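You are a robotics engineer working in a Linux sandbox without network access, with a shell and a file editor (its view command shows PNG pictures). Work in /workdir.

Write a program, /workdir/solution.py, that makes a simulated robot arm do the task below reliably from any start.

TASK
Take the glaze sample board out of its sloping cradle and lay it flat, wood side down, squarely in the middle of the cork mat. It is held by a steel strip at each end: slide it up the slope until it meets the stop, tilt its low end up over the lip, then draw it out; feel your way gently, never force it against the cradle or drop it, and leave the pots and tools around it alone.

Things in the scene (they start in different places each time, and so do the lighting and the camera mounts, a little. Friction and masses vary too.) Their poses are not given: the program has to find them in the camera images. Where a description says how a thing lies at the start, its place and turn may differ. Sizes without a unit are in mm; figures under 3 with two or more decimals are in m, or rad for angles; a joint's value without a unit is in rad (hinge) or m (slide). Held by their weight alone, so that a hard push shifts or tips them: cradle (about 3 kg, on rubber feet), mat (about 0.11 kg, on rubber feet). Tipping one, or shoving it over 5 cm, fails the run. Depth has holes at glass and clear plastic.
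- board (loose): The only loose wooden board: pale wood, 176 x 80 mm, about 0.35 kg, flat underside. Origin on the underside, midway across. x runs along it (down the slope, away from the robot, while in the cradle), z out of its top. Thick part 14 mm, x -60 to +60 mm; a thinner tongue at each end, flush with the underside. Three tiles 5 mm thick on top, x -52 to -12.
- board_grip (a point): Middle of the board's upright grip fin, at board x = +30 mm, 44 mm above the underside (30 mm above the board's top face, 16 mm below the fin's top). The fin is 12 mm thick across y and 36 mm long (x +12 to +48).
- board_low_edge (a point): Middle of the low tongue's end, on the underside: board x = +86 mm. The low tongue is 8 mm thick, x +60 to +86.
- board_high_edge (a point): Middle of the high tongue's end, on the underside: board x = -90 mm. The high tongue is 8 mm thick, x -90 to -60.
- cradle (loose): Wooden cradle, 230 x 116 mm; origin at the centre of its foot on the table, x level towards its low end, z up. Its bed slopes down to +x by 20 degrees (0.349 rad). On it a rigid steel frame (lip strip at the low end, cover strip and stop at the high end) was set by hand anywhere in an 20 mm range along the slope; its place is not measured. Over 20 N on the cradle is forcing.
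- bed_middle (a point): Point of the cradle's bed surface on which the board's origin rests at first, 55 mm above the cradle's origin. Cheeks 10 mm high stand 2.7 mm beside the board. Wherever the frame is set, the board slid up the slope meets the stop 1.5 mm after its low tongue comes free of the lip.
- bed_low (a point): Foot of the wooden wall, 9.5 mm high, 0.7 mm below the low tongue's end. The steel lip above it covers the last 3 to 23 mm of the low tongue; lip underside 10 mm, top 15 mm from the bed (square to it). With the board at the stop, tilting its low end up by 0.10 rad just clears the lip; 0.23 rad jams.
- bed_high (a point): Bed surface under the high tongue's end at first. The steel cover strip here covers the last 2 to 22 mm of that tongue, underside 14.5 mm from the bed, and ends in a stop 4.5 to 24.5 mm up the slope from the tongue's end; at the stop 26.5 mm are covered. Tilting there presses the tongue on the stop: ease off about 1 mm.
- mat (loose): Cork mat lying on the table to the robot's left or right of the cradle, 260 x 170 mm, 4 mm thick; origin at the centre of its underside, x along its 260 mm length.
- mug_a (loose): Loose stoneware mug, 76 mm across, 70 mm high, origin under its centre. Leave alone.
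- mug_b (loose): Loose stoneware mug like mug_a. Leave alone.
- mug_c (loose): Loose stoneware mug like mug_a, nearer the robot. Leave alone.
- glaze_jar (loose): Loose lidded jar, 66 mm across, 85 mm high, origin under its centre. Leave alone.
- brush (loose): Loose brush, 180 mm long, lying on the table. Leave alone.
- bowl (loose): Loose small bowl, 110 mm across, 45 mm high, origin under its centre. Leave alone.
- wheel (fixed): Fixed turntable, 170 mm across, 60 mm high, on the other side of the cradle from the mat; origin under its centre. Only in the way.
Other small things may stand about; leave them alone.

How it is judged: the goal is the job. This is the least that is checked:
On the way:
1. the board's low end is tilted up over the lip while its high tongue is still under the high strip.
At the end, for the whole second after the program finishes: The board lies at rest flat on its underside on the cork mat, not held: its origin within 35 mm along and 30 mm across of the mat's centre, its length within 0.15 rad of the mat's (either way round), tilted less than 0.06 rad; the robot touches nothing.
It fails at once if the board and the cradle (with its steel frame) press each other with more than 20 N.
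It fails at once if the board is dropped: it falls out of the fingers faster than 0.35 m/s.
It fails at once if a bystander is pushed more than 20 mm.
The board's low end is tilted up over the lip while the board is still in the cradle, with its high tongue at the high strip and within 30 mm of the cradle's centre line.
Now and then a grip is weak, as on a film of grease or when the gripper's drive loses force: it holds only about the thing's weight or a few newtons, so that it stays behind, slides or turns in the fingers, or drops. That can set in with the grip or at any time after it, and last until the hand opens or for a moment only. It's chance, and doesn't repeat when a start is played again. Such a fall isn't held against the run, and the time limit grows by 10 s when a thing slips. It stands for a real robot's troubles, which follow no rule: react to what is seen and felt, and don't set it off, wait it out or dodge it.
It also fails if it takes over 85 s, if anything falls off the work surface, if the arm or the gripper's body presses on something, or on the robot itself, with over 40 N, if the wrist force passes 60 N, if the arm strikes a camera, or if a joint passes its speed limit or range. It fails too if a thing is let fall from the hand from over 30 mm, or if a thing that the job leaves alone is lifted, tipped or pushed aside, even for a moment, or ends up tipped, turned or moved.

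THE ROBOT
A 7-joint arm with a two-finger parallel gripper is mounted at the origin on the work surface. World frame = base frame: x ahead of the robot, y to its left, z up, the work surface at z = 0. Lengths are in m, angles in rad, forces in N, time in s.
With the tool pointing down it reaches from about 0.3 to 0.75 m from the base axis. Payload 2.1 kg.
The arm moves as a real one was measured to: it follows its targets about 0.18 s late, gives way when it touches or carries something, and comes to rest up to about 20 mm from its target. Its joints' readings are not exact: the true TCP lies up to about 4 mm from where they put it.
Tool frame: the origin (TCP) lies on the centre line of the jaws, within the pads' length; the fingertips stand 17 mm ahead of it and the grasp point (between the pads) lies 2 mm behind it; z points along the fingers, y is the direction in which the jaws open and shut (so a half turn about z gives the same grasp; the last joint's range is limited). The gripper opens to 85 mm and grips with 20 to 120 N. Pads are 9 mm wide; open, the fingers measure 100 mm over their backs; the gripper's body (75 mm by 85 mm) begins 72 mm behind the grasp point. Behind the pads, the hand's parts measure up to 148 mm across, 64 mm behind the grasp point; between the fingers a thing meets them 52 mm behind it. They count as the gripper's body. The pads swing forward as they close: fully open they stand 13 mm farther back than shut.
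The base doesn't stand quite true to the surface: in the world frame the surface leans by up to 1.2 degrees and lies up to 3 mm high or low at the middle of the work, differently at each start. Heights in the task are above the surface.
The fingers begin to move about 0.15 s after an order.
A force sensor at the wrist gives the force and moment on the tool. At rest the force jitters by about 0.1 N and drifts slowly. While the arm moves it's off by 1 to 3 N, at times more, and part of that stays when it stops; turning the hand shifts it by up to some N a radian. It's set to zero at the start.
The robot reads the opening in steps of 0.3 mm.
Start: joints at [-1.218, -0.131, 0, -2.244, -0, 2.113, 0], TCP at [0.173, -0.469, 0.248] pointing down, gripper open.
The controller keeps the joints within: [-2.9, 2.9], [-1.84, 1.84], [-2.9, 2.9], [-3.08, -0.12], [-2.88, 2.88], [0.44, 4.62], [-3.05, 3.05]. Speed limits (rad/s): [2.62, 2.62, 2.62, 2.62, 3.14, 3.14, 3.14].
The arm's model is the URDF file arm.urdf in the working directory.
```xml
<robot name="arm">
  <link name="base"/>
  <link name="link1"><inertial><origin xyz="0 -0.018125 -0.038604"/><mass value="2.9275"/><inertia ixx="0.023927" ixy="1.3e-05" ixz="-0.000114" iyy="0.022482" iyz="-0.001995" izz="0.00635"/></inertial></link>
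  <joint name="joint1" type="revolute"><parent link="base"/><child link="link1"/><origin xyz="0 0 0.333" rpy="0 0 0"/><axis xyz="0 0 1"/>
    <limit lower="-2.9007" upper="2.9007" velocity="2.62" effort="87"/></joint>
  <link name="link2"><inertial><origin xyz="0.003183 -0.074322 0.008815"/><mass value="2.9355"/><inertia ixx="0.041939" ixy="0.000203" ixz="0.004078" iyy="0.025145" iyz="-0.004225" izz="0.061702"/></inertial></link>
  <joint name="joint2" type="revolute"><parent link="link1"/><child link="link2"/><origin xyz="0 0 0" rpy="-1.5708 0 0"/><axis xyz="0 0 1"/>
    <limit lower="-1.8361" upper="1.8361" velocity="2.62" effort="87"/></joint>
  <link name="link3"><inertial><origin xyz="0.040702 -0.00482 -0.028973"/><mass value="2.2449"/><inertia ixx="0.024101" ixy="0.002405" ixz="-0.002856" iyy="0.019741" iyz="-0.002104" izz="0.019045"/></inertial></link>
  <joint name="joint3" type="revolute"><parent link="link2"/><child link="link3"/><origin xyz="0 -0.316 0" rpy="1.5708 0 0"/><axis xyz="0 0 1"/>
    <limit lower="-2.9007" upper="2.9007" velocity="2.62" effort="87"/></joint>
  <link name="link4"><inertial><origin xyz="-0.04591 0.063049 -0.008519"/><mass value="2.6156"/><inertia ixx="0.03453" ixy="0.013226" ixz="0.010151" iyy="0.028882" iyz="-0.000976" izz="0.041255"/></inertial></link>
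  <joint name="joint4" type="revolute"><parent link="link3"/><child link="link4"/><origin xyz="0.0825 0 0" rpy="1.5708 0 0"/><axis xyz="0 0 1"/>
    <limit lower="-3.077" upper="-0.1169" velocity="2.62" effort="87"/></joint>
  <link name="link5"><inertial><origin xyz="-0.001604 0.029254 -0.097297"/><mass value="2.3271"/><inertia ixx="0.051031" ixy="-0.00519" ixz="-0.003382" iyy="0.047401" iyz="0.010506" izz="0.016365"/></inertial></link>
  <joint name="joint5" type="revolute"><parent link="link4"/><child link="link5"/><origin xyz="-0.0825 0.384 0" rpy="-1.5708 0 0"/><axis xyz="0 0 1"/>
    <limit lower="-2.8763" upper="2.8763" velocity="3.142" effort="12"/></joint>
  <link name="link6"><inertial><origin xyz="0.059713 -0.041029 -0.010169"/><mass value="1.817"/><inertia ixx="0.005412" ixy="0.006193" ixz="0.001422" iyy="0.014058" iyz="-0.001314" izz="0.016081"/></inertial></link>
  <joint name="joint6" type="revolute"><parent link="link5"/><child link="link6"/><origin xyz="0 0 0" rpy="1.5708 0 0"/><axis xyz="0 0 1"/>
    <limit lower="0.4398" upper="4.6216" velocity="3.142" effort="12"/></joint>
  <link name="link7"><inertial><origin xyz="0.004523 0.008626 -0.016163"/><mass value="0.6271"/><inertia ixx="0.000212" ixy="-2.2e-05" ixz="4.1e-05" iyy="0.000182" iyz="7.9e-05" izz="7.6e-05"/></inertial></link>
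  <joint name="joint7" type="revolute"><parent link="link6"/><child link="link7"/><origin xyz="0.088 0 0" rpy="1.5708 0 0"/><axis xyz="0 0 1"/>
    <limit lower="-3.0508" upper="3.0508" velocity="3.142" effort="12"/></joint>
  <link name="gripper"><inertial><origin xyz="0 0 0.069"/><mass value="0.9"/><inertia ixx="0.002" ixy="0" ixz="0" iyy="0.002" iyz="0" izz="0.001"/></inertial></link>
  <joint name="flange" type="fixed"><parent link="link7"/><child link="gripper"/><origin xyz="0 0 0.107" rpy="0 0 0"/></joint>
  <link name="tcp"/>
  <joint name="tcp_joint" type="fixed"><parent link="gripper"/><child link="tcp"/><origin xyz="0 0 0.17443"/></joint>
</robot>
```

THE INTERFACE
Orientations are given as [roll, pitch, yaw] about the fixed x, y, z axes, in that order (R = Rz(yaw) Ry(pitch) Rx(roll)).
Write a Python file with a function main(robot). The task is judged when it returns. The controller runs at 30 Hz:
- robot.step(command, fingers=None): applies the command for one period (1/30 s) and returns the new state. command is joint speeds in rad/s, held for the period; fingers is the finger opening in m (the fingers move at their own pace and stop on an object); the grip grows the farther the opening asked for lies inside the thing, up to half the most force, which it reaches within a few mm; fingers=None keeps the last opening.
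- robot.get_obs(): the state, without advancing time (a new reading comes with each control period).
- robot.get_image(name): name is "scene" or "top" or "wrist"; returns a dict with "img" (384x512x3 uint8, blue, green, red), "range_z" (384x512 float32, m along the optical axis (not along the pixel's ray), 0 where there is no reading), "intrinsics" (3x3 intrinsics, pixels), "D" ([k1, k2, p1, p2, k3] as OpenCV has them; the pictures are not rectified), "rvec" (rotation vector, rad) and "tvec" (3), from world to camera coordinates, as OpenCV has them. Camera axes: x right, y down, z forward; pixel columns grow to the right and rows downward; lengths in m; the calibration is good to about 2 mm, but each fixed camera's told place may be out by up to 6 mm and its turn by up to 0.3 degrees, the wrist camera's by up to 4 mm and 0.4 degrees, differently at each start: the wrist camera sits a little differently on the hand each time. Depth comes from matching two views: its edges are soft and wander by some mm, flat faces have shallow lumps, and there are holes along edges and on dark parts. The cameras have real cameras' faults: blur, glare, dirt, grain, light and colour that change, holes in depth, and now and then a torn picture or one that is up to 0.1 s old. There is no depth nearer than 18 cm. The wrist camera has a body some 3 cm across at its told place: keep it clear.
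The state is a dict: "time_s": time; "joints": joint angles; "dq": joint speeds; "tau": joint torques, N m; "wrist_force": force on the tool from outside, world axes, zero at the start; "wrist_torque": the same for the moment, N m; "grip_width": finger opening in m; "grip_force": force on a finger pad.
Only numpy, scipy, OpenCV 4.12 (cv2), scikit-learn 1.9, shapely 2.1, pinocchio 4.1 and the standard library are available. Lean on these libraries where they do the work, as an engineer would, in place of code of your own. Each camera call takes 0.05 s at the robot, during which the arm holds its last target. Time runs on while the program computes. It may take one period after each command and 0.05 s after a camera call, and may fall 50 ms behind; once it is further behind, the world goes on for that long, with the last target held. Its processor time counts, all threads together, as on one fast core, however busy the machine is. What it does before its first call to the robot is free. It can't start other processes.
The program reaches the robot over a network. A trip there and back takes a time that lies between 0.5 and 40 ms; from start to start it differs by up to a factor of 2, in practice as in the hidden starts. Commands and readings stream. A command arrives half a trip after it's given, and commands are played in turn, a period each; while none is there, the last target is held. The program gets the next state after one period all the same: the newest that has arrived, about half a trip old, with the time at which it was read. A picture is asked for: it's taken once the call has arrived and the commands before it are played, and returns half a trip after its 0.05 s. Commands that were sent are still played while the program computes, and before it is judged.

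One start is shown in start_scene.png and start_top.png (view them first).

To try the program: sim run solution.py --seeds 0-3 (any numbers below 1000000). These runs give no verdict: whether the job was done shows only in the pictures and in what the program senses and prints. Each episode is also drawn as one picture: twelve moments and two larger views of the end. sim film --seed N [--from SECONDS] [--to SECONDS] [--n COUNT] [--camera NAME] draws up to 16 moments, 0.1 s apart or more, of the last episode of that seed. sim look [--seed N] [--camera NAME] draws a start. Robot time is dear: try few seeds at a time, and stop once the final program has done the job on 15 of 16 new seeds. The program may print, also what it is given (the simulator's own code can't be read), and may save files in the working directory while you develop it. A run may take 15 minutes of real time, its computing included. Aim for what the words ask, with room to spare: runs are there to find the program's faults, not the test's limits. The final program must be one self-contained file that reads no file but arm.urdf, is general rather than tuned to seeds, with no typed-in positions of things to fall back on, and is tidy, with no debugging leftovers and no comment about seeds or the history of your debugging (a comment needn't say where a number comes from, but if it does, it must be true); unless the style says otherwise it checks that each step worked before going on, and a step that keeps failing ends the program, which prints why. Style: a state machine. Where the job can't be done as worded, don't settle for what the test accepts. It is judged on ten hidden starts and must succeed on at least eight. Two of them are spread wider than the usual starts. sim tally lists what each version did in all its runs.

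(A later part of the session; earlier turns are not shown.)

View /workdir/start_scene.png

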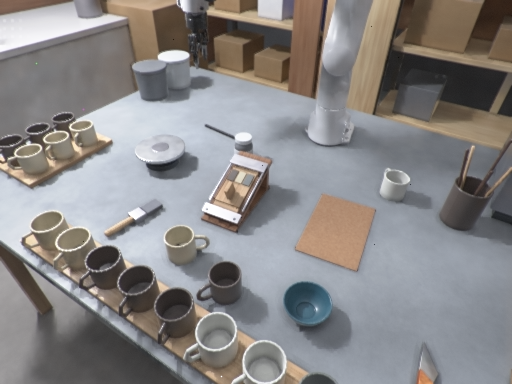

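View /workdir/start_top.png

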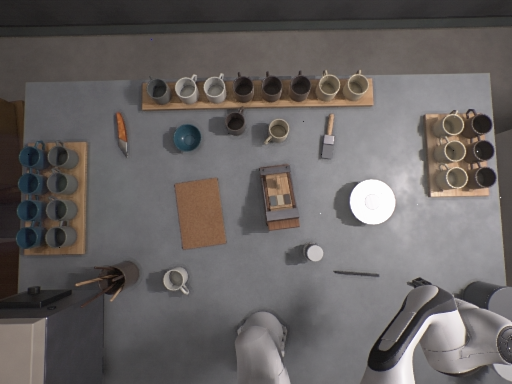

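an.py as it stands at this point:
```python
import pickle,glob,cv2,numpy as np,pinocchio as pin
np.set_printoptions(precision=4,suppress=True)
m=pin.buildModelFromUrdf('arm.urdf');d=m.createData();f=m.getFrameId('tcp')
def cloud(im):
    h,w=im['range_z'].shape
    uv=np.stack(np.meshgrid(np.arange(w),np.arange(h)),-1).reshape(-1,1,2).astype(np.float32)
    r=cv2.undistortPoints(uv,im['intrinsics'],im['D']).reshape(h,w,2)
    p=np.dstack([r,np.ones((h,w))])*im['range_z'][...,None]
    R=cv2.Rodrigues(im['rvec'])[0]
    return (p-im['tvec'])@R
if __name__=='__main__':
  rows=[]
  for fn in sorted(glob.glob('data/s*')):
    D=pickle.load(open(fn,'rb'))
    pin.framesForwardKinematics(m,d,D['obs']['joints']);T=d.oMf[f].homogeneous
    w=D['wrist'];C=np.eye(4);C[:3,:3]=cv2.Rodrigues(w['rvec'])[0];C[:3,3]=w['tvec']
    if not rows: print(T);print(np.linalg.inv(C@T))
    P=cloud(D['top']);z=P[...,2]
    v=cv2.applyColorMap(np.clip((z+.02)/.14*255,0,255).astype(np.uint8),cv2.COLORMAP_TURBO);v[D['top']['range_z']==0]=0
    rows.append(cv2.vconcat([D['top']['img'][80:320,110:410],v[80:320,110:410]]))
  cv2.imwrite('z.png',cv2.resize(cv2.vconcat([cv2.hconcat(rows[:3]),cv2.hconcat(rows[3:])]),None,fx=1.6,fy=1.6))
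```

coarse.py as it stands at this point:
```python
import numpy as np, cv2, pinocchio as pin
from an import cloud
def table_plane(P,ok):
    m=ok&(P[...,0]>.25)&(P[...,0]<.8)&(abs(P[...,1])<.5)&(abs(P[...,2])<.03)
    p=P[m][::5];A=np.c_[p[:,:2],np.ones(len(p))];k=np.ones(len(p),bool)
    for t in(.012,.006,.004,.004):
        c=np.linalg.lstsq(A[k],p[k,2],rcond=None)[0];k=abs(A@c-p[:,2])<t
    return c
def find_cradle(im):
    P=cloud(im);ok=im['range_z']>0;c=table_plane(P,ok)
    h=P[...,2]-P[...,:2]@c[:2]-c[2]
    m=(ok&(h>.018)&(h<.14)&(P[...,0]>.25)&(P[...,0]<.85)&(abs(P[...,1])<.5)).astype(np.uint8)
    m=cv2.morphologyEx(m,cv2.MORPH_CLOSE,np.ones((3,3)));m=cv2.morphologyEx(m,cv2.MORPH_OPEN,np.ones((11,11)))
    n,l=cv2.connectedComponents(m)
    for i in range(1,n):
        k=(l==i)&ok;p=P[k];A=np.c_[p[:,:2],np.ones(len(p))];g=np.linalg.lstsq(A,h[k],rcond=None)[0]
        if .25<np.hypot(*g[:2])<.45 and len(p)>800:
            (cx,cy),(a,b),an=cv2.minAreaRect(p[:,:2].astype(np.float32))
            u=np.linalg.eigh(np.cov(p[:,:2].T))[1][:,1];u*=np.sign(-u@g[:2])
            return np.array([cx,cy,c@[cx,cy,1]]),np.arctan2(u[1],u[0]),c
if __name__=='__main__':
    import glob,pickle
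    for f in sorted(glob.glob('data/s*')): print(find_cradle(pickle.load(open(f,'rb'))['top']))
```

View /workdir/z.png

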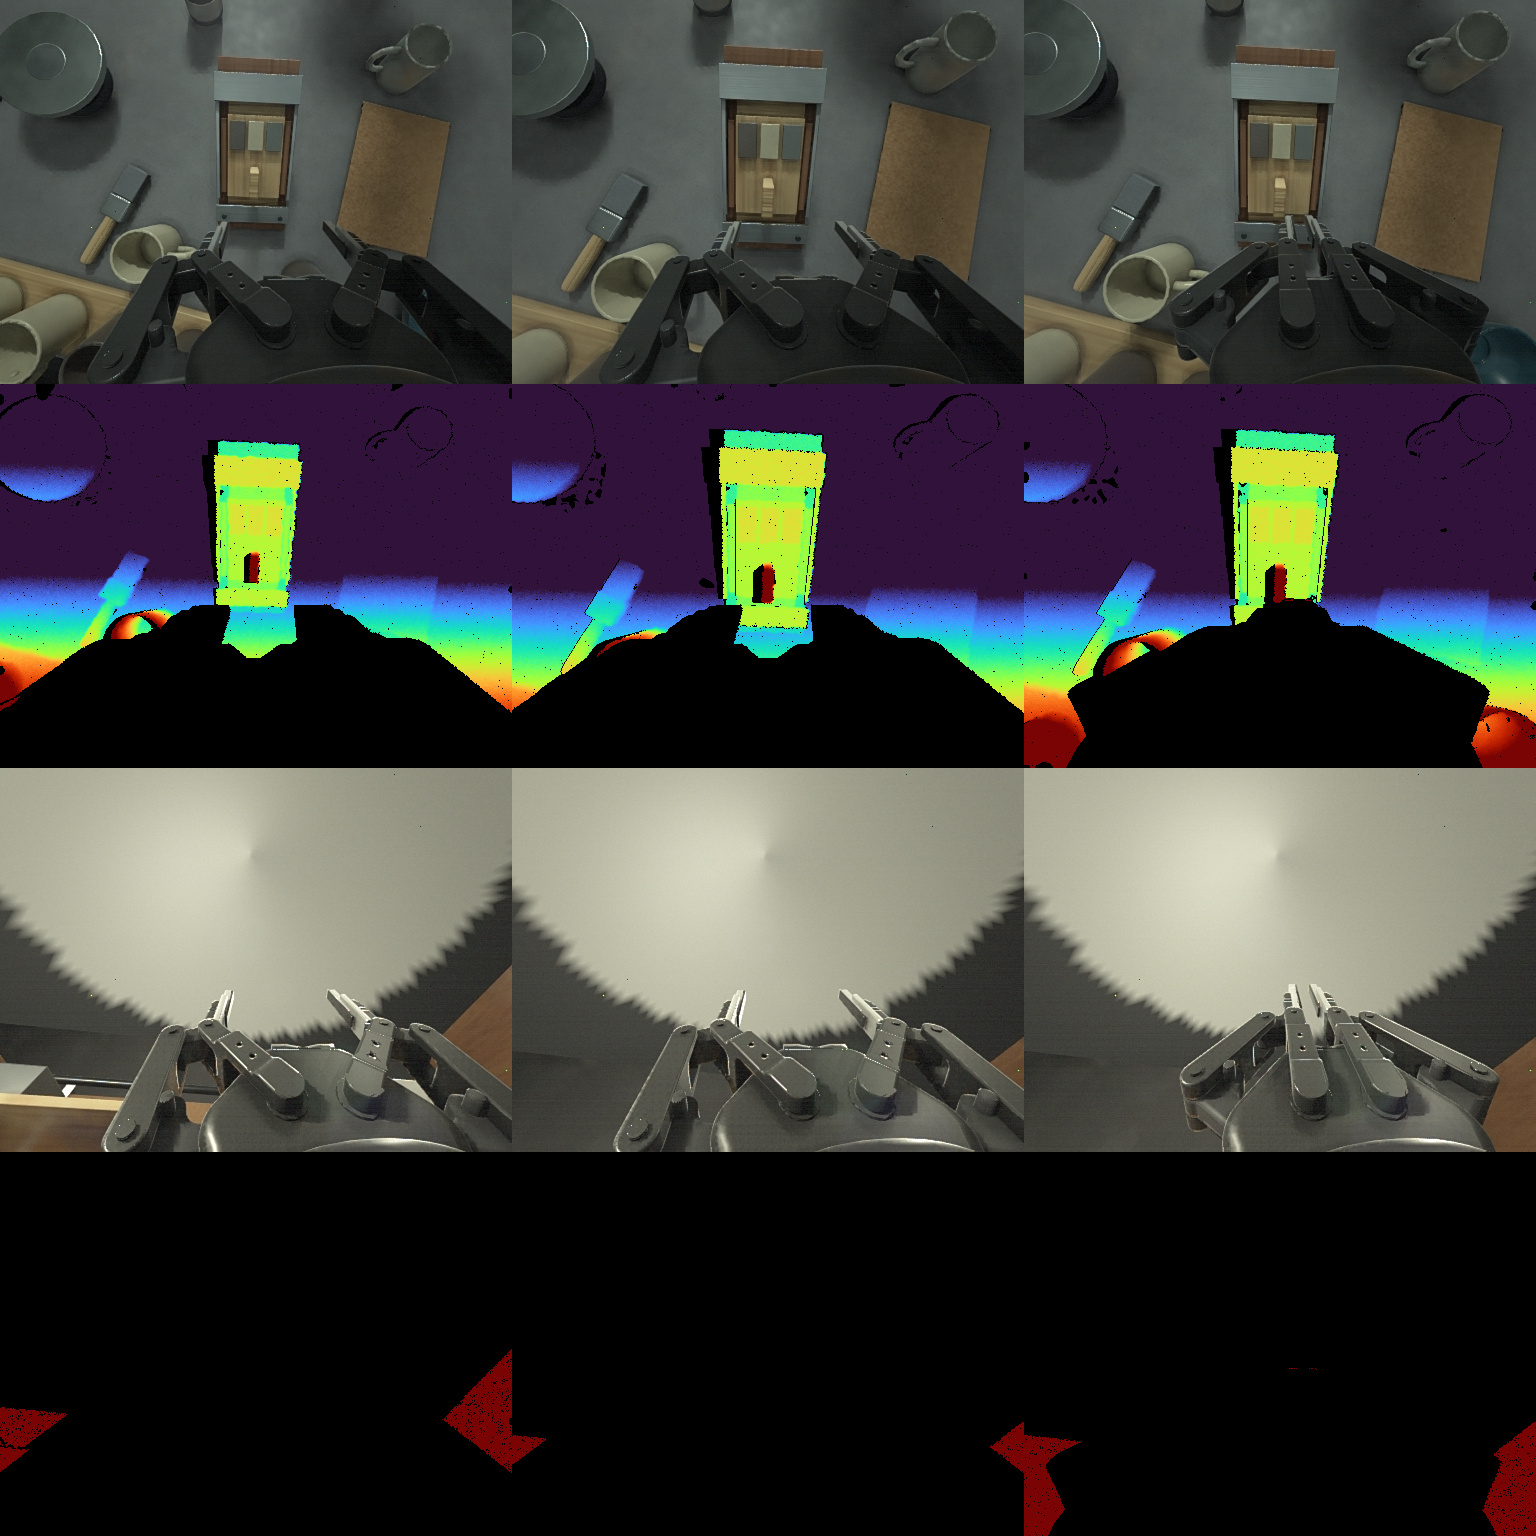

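```bash
cd /workdir; cat > id.py <<'E'
from an import *
from scipy.optimize import least_squares
D=pickle.load(open('data/e_5764.pkl','rb'))
L=D['log'];qd=np.array([l[0] for l in L]);q=np.array([l[1]['joints'] for l in L]);dq=np.array([l[1]['dq'] for l in L]);tau=np.array([l[1]['tau'] for l in L]);t=np.array([l[1]['time_s'] for l in L])
print(np.diff(t)[:20])
g=np.array([pin.computeGeneralizedGravity(m,d,x).copy() for x in q])
J=np.array([pin.computeFrameJacobian(m,d,x,f,pin.LOCAL_WORLD_ALIGNED).copy() for x in q])
for i in range(0,len(q),25): print(round(t[i],2),(tau-g)[i].round(2),((qd-q)[i]*1e3).round(0))
for lag in (0,1,2,3):
  e=np.roll(qd,lag,0)-q;e[:lag]=0
  A=[]
  for j in range(7): a=np.zeros_like(e);a[:,j]=e[:,j];A.append(a)
  for j in range(7): a=np.zeros_like(e);a[:,j]=-dq[:,j];A.append(a)
  for s in (slice(0,3),slice(3,6)):
    JJ=np.einsum('nki,nkj->nij',J[:,s],J[:,s]);A.append(np.einsum('nij,nj->ni',JJ,e));A.append(-np.einsum('nij,nj->ni',JJ,dq))
  A=np.stack(A,-1);w=np.array([1,1,1,1,5,5,5.])
  x,res,*_=np.linalg.lstsq((A*w[:,None]).reshape(-1,A.shape[-1]),((tau-g)*w).ravel(),rcond=None)
  print(lag,x.round(1),(A@x-(tau-g)).std(0))
E
python3 id.py
python3 - <<'E'
import sys;sys.path.insert(0,'/workdir')
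from an import *
D=pickle.load(open('/workdir/data/e_5764.pkl','rb'));B=D['B'];im=D['ims'][2][0]
P=(cloud(im)-B[:3,3])@B[:3,:3];z=P[...,2]
v=cv2.applyColorMap(np.clip((z-.02)/.04*255,0,255).astype(np.uint8),cv2.COLORMAP_TURBO);v[im['range_z']==0]=0
cv2.imwrite('/workdir/z.png',cv2.resize(cv2.hconcat([im['img'][30:260,190:350],v[30:260,190:350]]),None,fx=5,fy=5,interpolation=cv2.INTER_NEAREST))
print(z[170,225:300]*1e3)
E
```

View /workdir/z.png

```text
[0.0333 0.0333 0.0334 0.0333 0.0333 0.0334 0.0333 0.0333 0.0334 0.0333
 0.0333 0.0334 0.0333 0.0333 0.0334 0.0333 0.0333 0.0334 0.0333 0.0333]
0.09 [ 0.41 -0.11  0.48  0.38  0.02  0.06  0.02] [0. 1. 0. 3. 0. 0. 0.]
0.92 [ 3.37  1.21  3.06  2.48 -0.69 -0.54 -0.62] [ 127.  150.   -0.  204.  -20. -106.  -44.]
1.76 [ 1.77 -1.11  1.06  1.71 -0.72 -0.77 -0.71] [ 146.  172.   -9.  257.  -30. -135.  -69.]
2.59 [-2.03 -1.58 -1.75  2.34 -1.05 -0.54 -0.48] [  0.  28.  -9.  66. -12. -39. -35.]
3.55 [-0.93 -0.65 -0.84  2.1  -0.77 -0.51 -0.48] [ -1.  15.  -5.  35. -12. -23. -25.]
4.38 [-1.02 -4.05 -0.8   1.14 -0.86  0.6  -0.42] [ -4. -63.  -1. -90. -14.  35. -18.]
5.34 [-1.15 -3.04 -0.86  0.27 -0.89  0.61 -0.37] [ -4. -31.  -1. -38. -14.  18. -18.]
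6.18 [-1.05 -2.95 -0.81  0.24 -0.85  0.62 -0.33] [ -4. -31.  -1. -38. -14.  18. -18.]
7.08 [-1.37 -2.93 -0.97  0.2  -0.88  0.57 -0.45] [ -6. -43.  -0. -55. -14.  24. -19.]
7.91 [-1.29 -2.97 -0.92  0.27 -0.83  0.58 -0.4 ] [ -6. -42.  -0. -53. -14.  24. -20.]
8.74 [-1.31 -2.92 -0.95  0.22 -0.94  0.56 -0.44] [ -6. -41.  -0. -52. -14.  23. -21.]
9.57 [-1.23 -2.69 -0.96  0.21 -0.88  0.57 -0.47] [ -5. -32.  -0. -38. -14.  19. -22.]
10.41 [-1.32 -3.1  -0.91  0.35 -0.7   0.6  -0.52] [ -7. -44.  -0. -53. -10.  31. -24.]
11.24 [-1.26 -2.92 -0.78  0.23 -0.24  0.66 -0.57] [ -7. -43.  -0. -52.  -0.  31. -26.]
12.08 [-1.28 -2.83 -0.75  0.36  0.24  0.65 -0.5 ] [ -8. -42.  -0. -50.   9.  31. -28.]
12.91 [-1.29 -2.79 -0.62  0.36  0.73  0.64 -0.55] [ -9. -41.  -0. -48.  19.  31. -30.]
13.74 [-1.23 -2.74 -0.63  0.26  0.81  0.59 -0.55] [ -8. -28.  -0. -30.  20.  17. -29.]
14.58 [-0.2  -0.38  0.12  1.9   0.85  0.6  -0.47] [ -3.  15.  -0.  28.  19.   1. -26.]
15.41 [ 0.25 -0.56  0.45  2.2   0.8   0.13 -0.45] [ -0.  28.  -0.  52.  18. -18. -22.]
16.24 [ 0.17 -0.6   0.41  2.21  0.8  -0.25 -0.39] [ -1.  15.  -0.  37.  18. -24. -21.]
17.08 [ 0.2  -0.72  0.36  1.88  0.82 -0.22 -0.23] [  2.   8.  -0.  26.  17. -20. -13.]
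17.91 [ 0.21 -0.95  0.34  1.33  0.79 -0.25  0.01] [  3.   0.  -0.  13.  16. -15.  -2.]
18.74 [ 0.05 -1.11  0.17  0.99  0.86 -0.24  0.26] [  0.  -4.  -0.   6.  15. -13.   4.]
0 [ 77.8  57.5  82.6  15.7  30.1  24.5  12.3  14.   14.4   6.9   4.    3.3
   3.7   6.5 182.9  24.7  11.    1.5] [0.314  0.3976 0.2737 0.3095 0.0905 0.0944 0.0896]
1 [116.8  58.6 111.5  17.1  26.8  24.5  10.2  17.5  13.   20.1   3.8   0.2
   2.9   5.6 187.9  19.3  14.1   1.6] [0.2442 0.3709 0.3178 0.2634 0.0773 0.0762 0.0763]
2 [157.6  59.1 138.3  17.8  23.8  23.9   8.   18.7  11.4  31.1   3.3  -1.7
   2.1   5.  189.7  13.5  17.2   1.6] [0.187  0.3737 0.3696 0.2611 0.0683 0.0733 0.0623]
3 [186.7  59.2 158.   17.9  21.8  23.2   6.4  16.1   9.7  39.1   2.6  -2.2
   1.4   5.  189.8   7.6  19.5   1.2] [0.2579 0.3982 0.4174 0.2936 0.0643 0.0827 0.0503]
[26.2752 26.4905 27.7001 27.5162 27.3597 26.8843 27.2211 26.952  27.9352
 27.6673 26.8225 27.4845 27.019  27.5372 28.2287 27.2764 28.7171 28.1243
 28.1074 26.5336 27.8036 28.2332 26.4087 27.3288 27.5893 27.1579 27.7313
 28.1266 28.6798 28.8272 27.7913 27.5037 28.0364 27.9206 26.9951 29.1139
 27.1145 28.4427 26.9882 27.9725 28.2759 26.6242 28.0589 27.342  27.324
 26.1093 28.6564 27.092  26.7311 30.0395 28.5027 26.8951 29.0573 27.4331
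 27.1631 27.9929 28.8312 27.3292 28.0317 27.878  27.3095 28.2842 25.6489
 20.343  21.0348 23.1158 24.1422 24.8447 23.3215 23.6758 22.3025 19.9094
 21.5386 27.1553 27.5837]
```

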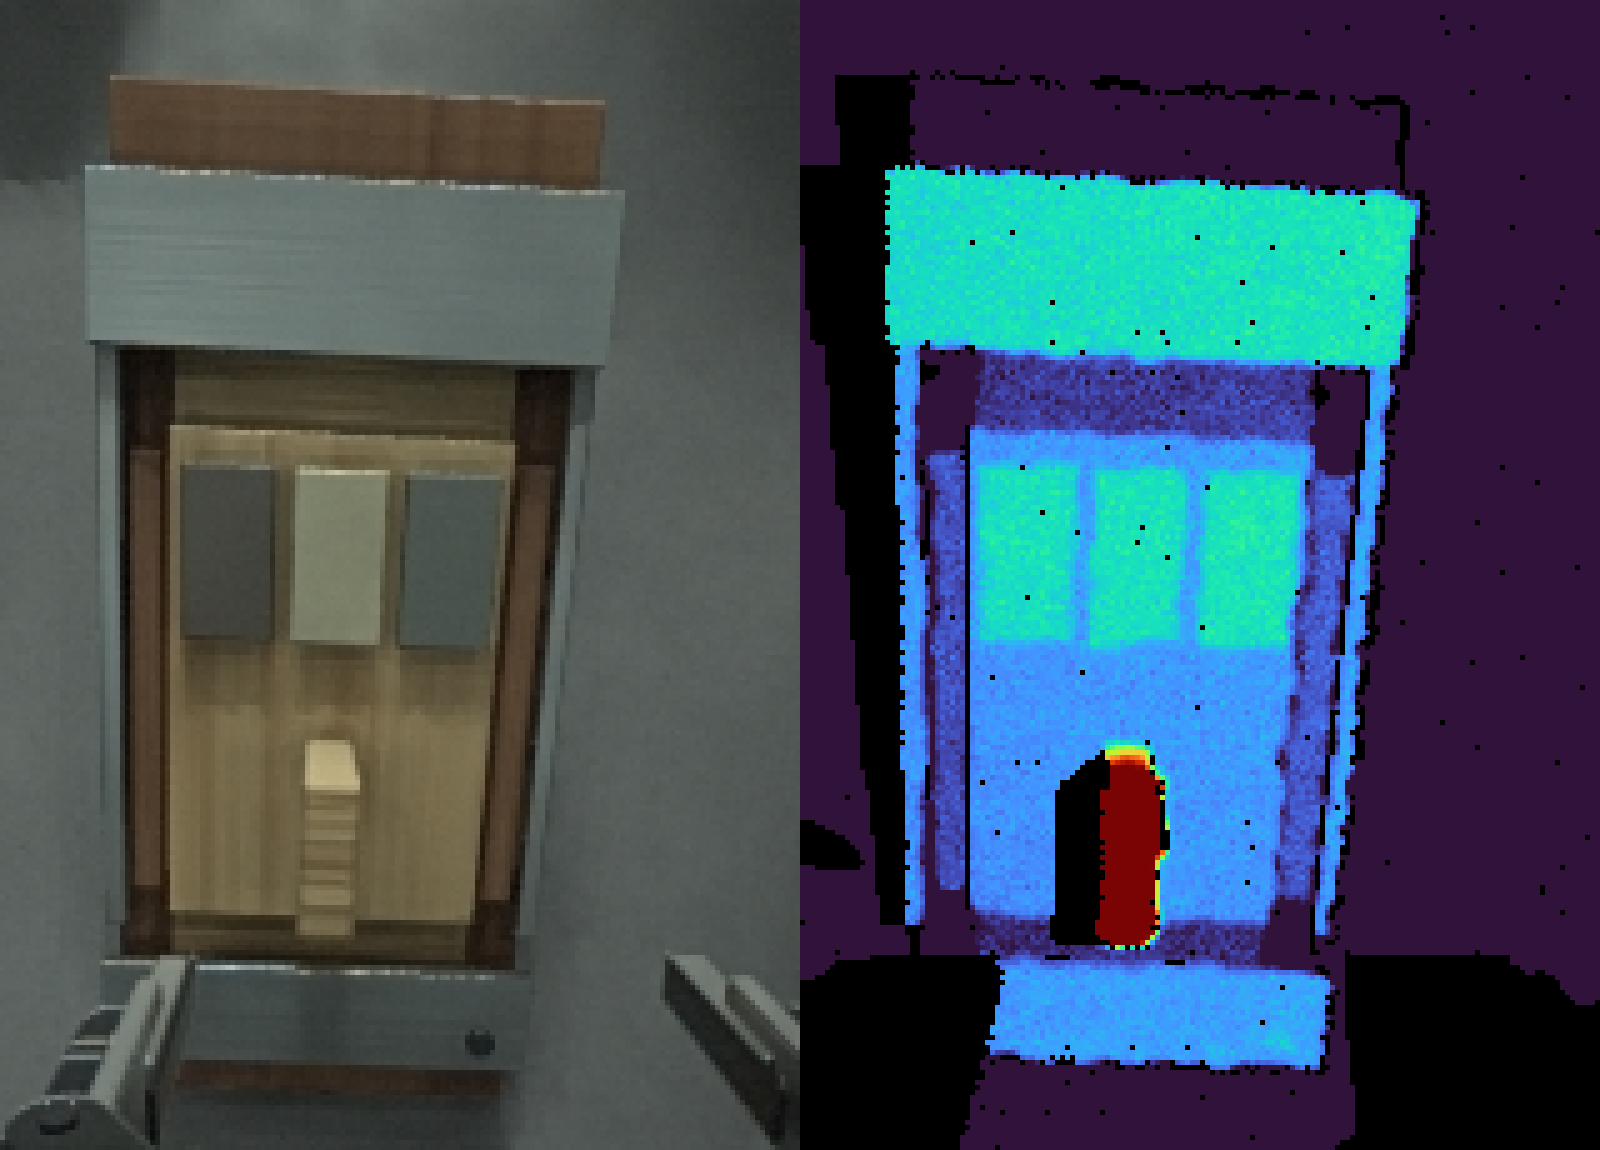

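```bash
cd /workdir; cat > id.py <<'E'
from an import *
D=pickle.load(open('data/e_5764.pkl','rb'))
L=D['log'];qd=np.array([l[0] for l in L]);q=np.array([l[1]['joints'] for l in L]);dq=np.array([l[1]['dq'] for l in L]);tau=np.array([l[1]['tau'] for l in L]);t=np.array([l[1]['time_s'] for l in L])
g=np.array([pin.computeGeneralizedGravity(m,d,x).copy() for x in q])
for fr in ('gripper','tcp'):
 J=np.array([pin.computeFrameJacobian(m,d,x,m.getFrameId(fr),pin.LOCAL_WORLD_ALIGNED).copy() for x in q])
 for lag in (0,1,1.5,2,2.5,3):
  n=np.arange(len(q));e=np.stack([np.interp(n-lag,n,qd[:,j]) for j in range(7)],1)-q
  A=[]
  for j in range(7): a=np.zeros_like(e);a[:,j]=e[:,j];A.append(a)
  for j in range(7): a=np.zeros_like(e);a[:,j]=-dq[:,j];A.append(a)
  for s in (slice(0,3),slice(3,6)):
    JJ=np.einsum('nki,nkj->nij',J[:,s],J[:,s]);A.append(np.einsum('nij,nj->ni',JJ,e));A.append(-np.einsum('nij,nj->ni',JJ,dq))
  for j in range(7): a=np.zeros_like(e);a[:,j]=1;A.append(a)
  A=np.stack(A,-1);w=np.array([1,1,1,1,3,3,3.])
  x,res,*_=np.linalg.lstsq((A*w[:,None]).reshape(-1,A.shape[-1]),((tau-g)*w).ravel(),rcond=None)
  print(fr,lag,x.round(1),(A@x-(tau-g)).std(0))
from coarse import table_plane
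for im,o in D['ims']: 
  c=table_plane(cloud(im),im['range_z']>0);print(c,c@[.57,-.04,1])
E
python3 id.py
```

```text
gripper 0 [ 14.4  32.5  35.9  22.4  42.6  24.2  15.9   2.3   7.9  -9.    6.6   3.6
   3.5   0.6 291.8  40.7   7.3   1.8  -0.2  -0.3  -0.1   0.4  -0.    0.1
   0. ] [0.2039 0.18   0.1738 0.2603 0.0432 0.0937 0.0426]
gripper 1 [ 27.2  31.7  45.8  23.9  39.3  25.2  13.6   3.9   7.   -1.1   6.3   3.1
   3.    0.7 342.8  39.5  10.5   1.9  -0.1  -0.1   0.    0.3  -0.    0.1
   0. ] [0.1336 0.1123 0.1191 0.151  0.0359 0.0571 0.0387]
gripper 1.5 [ 35.5  31.1  51.9  24.4  37.6  25.5  12.3   4.7   6.6   3.3   6.    2.9
   2.7   0.8 367.6  37.5  12.2   1.9  -0.    0.    0.    0.2   0.    0.1
   0. ] [0.1015 0.0818 0.0978 0.0999 0.0336 0.0429 0.0369]
gripper 2 [ 46.   30.3  59.7  24.6  35.7  25.6  10.9   5.4   6.1   8.6   5.7   3.
   2.3   1.1 394.9  35.1  14.1   1.9   0.1   0.1   0.1   0.1   0.    0.
   0. ] [0.0855 0.0575 0.0876 0.0557 0.0326 0.0346 0.0354]
gripper 2.5 [ 54.8  29.7  66.2  24.6  34.2  25.7   9.8   5.6   5.7  13.    5.2   3.2
   2.    1.5 418.   31.5  15.5   1.7   0.1   0.2   0.1   0.1   0.    0.
   0. ] [0.1056 0.052  0.0953 0.0559 0.0332 0.036  0.0345]
gripper 3 [ 62.8  29.   73.8  24.4  32.9  25.8   8.8   5.5   5.3  17.8   4.7   3.7
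   1.6   2.2 442.7  27.3  16.8   1.4   0.2   0.3   0.1   0.    0.    0.
   0. ] [0.1586 0.0685 0.1205 0.0964 0.0357 0.0453 0.0343]
tcp 0 [ 69.8  45.7  91.5  21.7  35.7  24.6  18.3  12.5  10.5  27.3   6.1   4.6
   3.8  10.2 158.1  20.2   6.2   0.2  -0.3  -0.7  -0.2   0.7   0.    0.1
   0.1] [0.2365 0.2899 0.253  0.2276 0.0649 0.0948 0.0763]
tcp 1 [102.8  47.4 106.7  23.   32.9  25.4  17.   15.5   9.7  36.5   5.7   2.9
   3.3   9.9 170.2  17.    8.3   0.3  -0.2  -0.6  -0.2   0.7   0.    0.1
   0.1] [0.1856 0.2737 0.2818 0.1621 0.0544 0.0726 0.069 ]
tcp 1.5 [121.7  47.9 113.8  23.3  31.6  25.5  16.2  16.5   9.1  40.6   5.4   2.3
   2.9   9.7 175.   14.9   9.4   0.2  -0.1  -0.6  -0.2   0.7   0.    0.1
   0.1] [0.1724 0.2753 0.2985 0.1504 0.0506 0.0678 0.0655]
tcp 2 [144.3  48.2 121.1  23.4  30.2  25.5  15.4  17.3   8.5  44.9   5.    1.8
   2.6   9.6 179.8  12.8  10.5   0.2  -0.1  -0.6  -0.2   0.7   0.    0.1
   0.1] [0.1814 0.2841 0.3186 0.1561 0.0475 0.068  0.062 ]
tcp 2.5 [162.9  48.5 126.2  23.4  29.2  25.5  14.7  17.    7.8  48.    4.6   1.7
   2.2   9.6 183.7  10.5  11.3   0.    0.   -0.6  -0.2   0.7   0.1   0.1
   0.1] [0.2141 0.2959 0.3356 0.1748 0.0462 0.0725 0.0594]
tcp 3 [180.7  48.6 130.8  23.1  28.4  25.5  14.2  15.9   7.1  50.8   4.1   1.9
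   1.8   9.8 188.    8.1  11.8  -0.2   0.1  -0.5  -0.2   0.7   0.1   0.1
   0.1] [0.2745 0.3125 0.3542 0.2026 0.046  0.0804 0.0576]
[-0.0022 -0.0124 -0.0012] -0.0018983581038332538
[-0.002  -0.0124 -0.0012] -0.0018995406376692936
[-0.0011 -0.0105 -0.0012] -0.0014065616304878186
[-0.001  -0.0105 -0.0012] -0.0013995713916169924
[-0.0011 -0.0105 -0.0012] -0.0013870205489039749
```

```bash
cd /workdir; cat > fake.py <<'E'
import numpy as np, pinocchio as pin, collections
np.set_printoptions(precision=2,suppress=True,linewidth=160)
m=pin.buildModelFromUrdf('arm.urdf');d=m.createData();FL=m.getFrameId('gripper');TC=m.getFrameId('tcp')
KQ=np.array([40,30,50,25,35,25,10.]);KX=np.array([400]*3+[15.]*3);DQ=np.array([4,6,5,5,3,2,1.]);DX=np.array([37]*3+[2.]*3)
FR=np.array([.75,1.2,.6,1.,.85,.45,.45]);OFF=np.array([-.5,-1.7,-.3,1.2,0,.15,0])
def fk(q): pin.framesForwardKinematics(m,d,q);return d.oMf[TC].copy()
class Fake:
    def __init__(s,q,lag,fs):s.q=q.copy();s.v=np.zeros(7);s.t=q.copy();s.buf=collections.deque([q.copy()]*lag);s.fs=fs;s.tt=q.copy();s.fr=np.zeros(7)
    def step(s,c):
        s.t=s.t+c/30;s.buf.append(s.t);new=s.buf.popleft();old=s.tt;s.tt=new;h=1/300
        for k in range(10):
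            J=pin.computeFrameJacobian(m,d,s.q,FL,pin.LOCAL_WORLD_ALIGNED);K=np.diag(KQ)+J.T*KX@J;D=np.diag(DQ)+J.T*DX@J
            M=pin.crba(m,d,s.q)+.1*np.eye(7);A=np.linalg.inv(M+h*D)
            v=A@(M@s.v+h*(K@(old+(new-old)*(k+1)/10-s.q)-OFF+s.fr))
            for it in range(6):
                for j in range(7):
                    n=min(max(s.fr[j]-v[j]/(h*A[j,j]),-FR[j]*s.fs),FR[j]*s.fs);v+=A[:,j]*h*(n-s.fr[j]);s.fr[j]=n
            s.v=v;s.q=s.q+h*v
        return s.q.copy()
def ik(T,q):
    q=q.copy()
    for i in range(30):
        X=fk(q);e=np.r_[T.translation-X.translation,pin.log3(T.rotation@X.rotation.T),-q[2]]
        if abs(e).max()<1e-6:break
        J=np.vstack([pin.computeFrameJacobian(m,d,q,TC,pin.LOCAL_WORLD_ALIGNED),np.eye(7)[2]]);q+=np.clip(np.linalg.solve(J.T@J+1e-6*np.eye(7),J.T@e),-.2,.2)
    return q
B=pin.SE3(pin.rpy.rpyToMatrix(0,.349,.2),np.array([.52,-.05,.085]));G=pin.SE3(pin.rpy.rpyToMatrix(np.pi,-.349,0),np.array([.12,0,.044]))
def P(u):return B*pin.SE3(pin.rpy.rpyToMatrix(0,u[3],0),np.array(u[:3]))*G
way=[((.03,.03,.1,0),0),((0,0,0,0),1.5),((0,0,0,0),1.5),((-.02,0,0,0),2.5),((-.02,0,0,0),.5),((-.02,0,0,-.15),2.5),((-.02,0,0,-.15),.5),((.02,0,.002,-.15),2.5),((.02,0,.002,-.15),1)]
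q=np.array([0,.3,0,-2,0,2.3,0.]);Q=[];seg=[]
for k,((a,_),(b,T)) in enumerate(zip(way,way[1:])):
    for s in np.linspace(0,1,int(T*30)):
        if k==0:s=s*s*(3-2*s)
        q=ik(P(np.array(a)*(1-s)+np.array(b)*s),q);Q.append(q);seg.append(k)
seg=np.array(seg)
def run(kp,ki,fc,e0,v0,lag,fs):
    r=Fake(Q[0],lag,fs);t=Q[0].copy();qm=t.copy();mod=t.copy();I=np.zeros(7);hist=collections.deque([t]*2);prev=t;E=[]
    for q in Q:
        hist.append(q);mod=mod+.24*(hist.popleft()-mod);e=mod-qm;v=(q-prev)*30;prev=q
        J=pin.computeFrameJacobian(m,d,qm,FL,pin.LOCAL_WORLD_ALIGNED);K=np.diag(KQ)+J.T*KX@J
        I+=ki*np.clip(e,-.01,.01)/30
        n=q+kp*e+I+np.linalg.solve(K,fc*FR*np.clip(np.clip(v/v0,-1,1)+e/e0,-1,1))
        c=(n-t)*30;t=n;qm=r.step(c)
        a,b=fk(mod)*G.inverse(),fk(qm)*G.inverse();x=a.inverse()*b;E.append(np.r_[x.translation,pin.log3(x.rotation)]*1e3)
    E=np.array(E);return E
if __name__=='__main__':
  for p in [(0,0,0,1,1),(1,2,0,1,1),(1,3,.7,.002,.005),(1,3,.7,.004,.005),(1,3,.7,.004,.02),(.6,2,.8,.003,.01),(1.5,4,.7,.003,.01),(1,3,.9,.003,.01),(1,5,.7,.003,.01)]:
    for lag,fs in((2,1),(3,.75),(2,1.3)):
        E=run(*p,lag,fs);print(p,lag,fs,'settled',E[seg==1][-1],'max',abs(E[seg>1]).max(0),'rms',E[seg>1].std(0).round(1))
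E
time python3 fake.py
```

```text
(0, 0, 0, 1, 1) 2 1 settled [  5.44   4.91  -4.43   7.77  12.19 -13.53] max [ 9.97  5.7   5.4  10.28 17.18 13.53] rms [6.1 2.2 0.6 7.2 5.2 3. ]
(0, 0, 0, 1, 1) 3 0.75 settled [ 4.16  3.88 -4.63  5.83  9.92 -9.95] max [ 8.25  4.67  5.45  8.5  15.91  9.95] rms [4.9 1.8 0.5 5.6 5.3 3.4]
(0, 0, 0, 1, 1) 2 1.3 settled [  6.98   6.14  -4.18  10.06  14.94 -17.84] max [12.65  6.93  5.35 11.22 21.05 17.84] rms [7.9 2.6 0.8 8.8 4.6 2.8]
(1, 2, 0, 1, 1) 2 1 settled [ 0.12  0.17 -0.04  0.07  0.1  -0.55] max [7.01 1.82 2.39 7.61 4.74 9.97] rms [1.7 0.6 0.8 2.3 1.3 2.7]
(1, 2, 0, 1, 1) 3 0.75 settled [-0.97 -0.01 -0.35 -0.71 -0.68  1.1 ] max [5.94 1.57 2.84 6.57 4.26 7.92] rms [1.5 0.6 0.7 2.2 1.4 2.3]
(1, 2, 0, 1, 1) 2 1.3 settled [ 0.42  0.21 -0.13  0.24  0.13 -0.75] max [ 8.9   2.06  3.44  9.56  5.9  12.61] rms [2.5 0.6 1.1 2.3 1.9 3.7]
(1, 3, 0.7, 0.002, 0.005) 2 1 settled [-0.54 -0.2   0.04 -0.25 -0.87 -0.1 ] max [3.22 1.44 4.36 3.42 9.38 3.28] rms [0.9 0.4 1.3 0.9 2.3 0.9]
(1, 3, 0.7, 0.002, 0.005) 3 0.75 settled [ 0.59  4.28 -0.09 -1.09  1.27  3.58] max [10.16 35.47  3.75  7.63 14.2  11.83] rms [ 3.8 14.1  1.6  3.2  3.8  5.3]
(1, 3, 0.7, 0.002, 0.005) 2 1.3 settled [-0.21 -0.01  0.23 -0.44 -1.17 -0.23] max [4.44 1.75 4.18 5.29 8.9  6.22] rms [1.  0.4 1.2 1.4 2.6 1.6]
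(1, 3, 0.7, 0.004, 0.005) 2 1 settled [-0.24  0.35 -0.3   0.13 -0.93 -1.02] max [4.04 1.81 2.08 3.61 8.85 4.46] rms [0.9 0.5 0.7 1.  2.2 1.2]
(1, 3, 0.7, 0.004, 0.005) 3 0.75 settled [ 0.45  2.21  0.67 -2.21 -1.36  4.89] max [ 5.66 14.85  6.36  5.09 18.69  9.4 ] rms [2.3 5.9 2.  2.2 4.7 4.1]
(1, 3, 0.7, 0.004, 0.005) 2 1.3 settled [ 0.16  0.4   0.39 -0.15 -1.99 -0.99] max [ 5.52  1.8   3.75  5.23 10.14  6.43] rms [1.3 0.5 1.2 1.6 2.5 1.6]
(1, 3, 0.7, 0.004, 0.02) 2 1 settled [-0.16  0.12 -0.63 -0.18 -0.72 -0.01] max [3.84 1.69 1.9  4.46 9.23 4.56] rms [1.  0.5 0.7 1.3 2.6 1.1]
(1, 3, 0.7, 0.004, 0.02) 3 0.75 settled [ 0.69  2.42  0.29 -2.14 -1.24  4.79] max [ 6.32 17.91  3.9   5.66 13.01 11.83] rms [2.4 7.3 1.6 2.5 3.8 4.8]
(1, 3, 0.7, 0.004, 0.02) 2 1.3 settled [ 0.08  0.41  0.38 -0.01 -1.36 -0.94] max [5.51 1.86 3.99 6.22 7.8  6.22] rms [1.2 0.6 1.2 1.7 2.4 1.5]
(0.6, 2, 0.8, 0.003, 0.01) 2 1 settled [ 0.08  0.51 -0.68  0.42  0.29 -0.96] max [2.98 1.53 2.18 3.44 8.06 3.86] rms [1.  0.5 0.6 1.2 1.9 0.9]
(0.6, 2, 0.8, 0.003, 0.01) 3 0.75 settled [ 0.03  0.34 -0.85 -0.14 -0.53 -0.04] max [ 2.96  1.17  3.55  3.78 10.28  3.43] rms [1.1 0.4 1.  1.  2.3 0.9]
(0.6, 2, 0.8, 0.003, 0.01) 2 1.3 settled [ 0.64  0.14 -0.35  0.17 -1.04 -1.23] max [4.38 1.43 1.93 5.53 8.22 6.26] rms [1.5 0.6 0.7 1.8 2.3 1.5]
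(1.5, 4, 0.7, 0.003, 0.01) 2 1 settled [-0.25 -3.78  0.22 -2.69 -1.66  5.53] max [1297.39  886.41  884.14 1182.67 1723.01 1105.61] rms [352.3 282.1 106.9 177.4 191.2 197.4]
(1.5, 4, 0.7, 0.003, 0.01) 3 0.75 settled [ -4.07  18.53 -11.42   5.7   16.34   3.32] max [1333.43 1002.44 1093.   2978.56 2873.05 3088.17] rms [ 365.4  334.8  306.7  991.2 1092.   995.7]
(1.5, 4, 0.7, 0.003, 0.01) 2 1.3 settled [-0.9  -1.65 -0.04  0.07 -1.3  -1.26] max [ 4.34  1.41  6.54  5.04 10.81  6.87] rms [1.5 0.5 1.7 1.5 3.2 1.9]
(1, 3, 0.9, 0.003, 0.01) 2 1 settled [ 0.17 -0.42 -0.28 -0.21  0.02  0.38] max [ 3.65  1.89  3.29  3.94 10.43  2.87] rms [1.1 0.6 1.  1.2 2.8 1. ]
(1, 3, 0.9, 0.003, 0.01) 3 0.75 settled [ 1.68  7.21 -0.49 -2.75 -2.14  5.91] max [19.73 62.83  7.37 11.48 17.78 21.84] rms [ 7.3 25.6  2.6  4.4  5.6  9.3]
(1, 3, 0.9, 0.003, 0.01) 2 1.3 settled [-0.52  0.36 -0.52  0.12 -0.57 -0.88] max [ 3.11  1.84  2.42  4.65 10.93  4.06] rms [1.1 0.5 0.9 1.2 2.9 1.3]
(1, 5, 0.7, 0.003, 0.01) 2 1 settled [-0.2   0.23  0.07  0.16  0.25 -0.23] max [ 4.04  2.03  5.47  4.19 14.27  4.75] rms [1.4 0.5 1.6 1.  3.5 1.3]
(1, 5, 0.7, 0.003, 0.01) 3 0.75 settled [ 3.69  6.48  3.3  -2.53 -6.4   2.47] max [29.88 90.73  7.69  7.49 15.4  30.66] rms [10.6 37.2  3.5  3.5  4.8 13.9]
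(1, 5, 0.7, 0.003, 0.01) 2 1.3 settled [-0.43  0.1   0.22  0.42 -0.93 -1.19] max [ 4.29  2.    3.69  5.63 11.47  5.21] rms [1.3 0.7 1.4 1.7 3.3 1.2]

real	0m15.132s
user	0m15.316s
sys	0m0.046s
```

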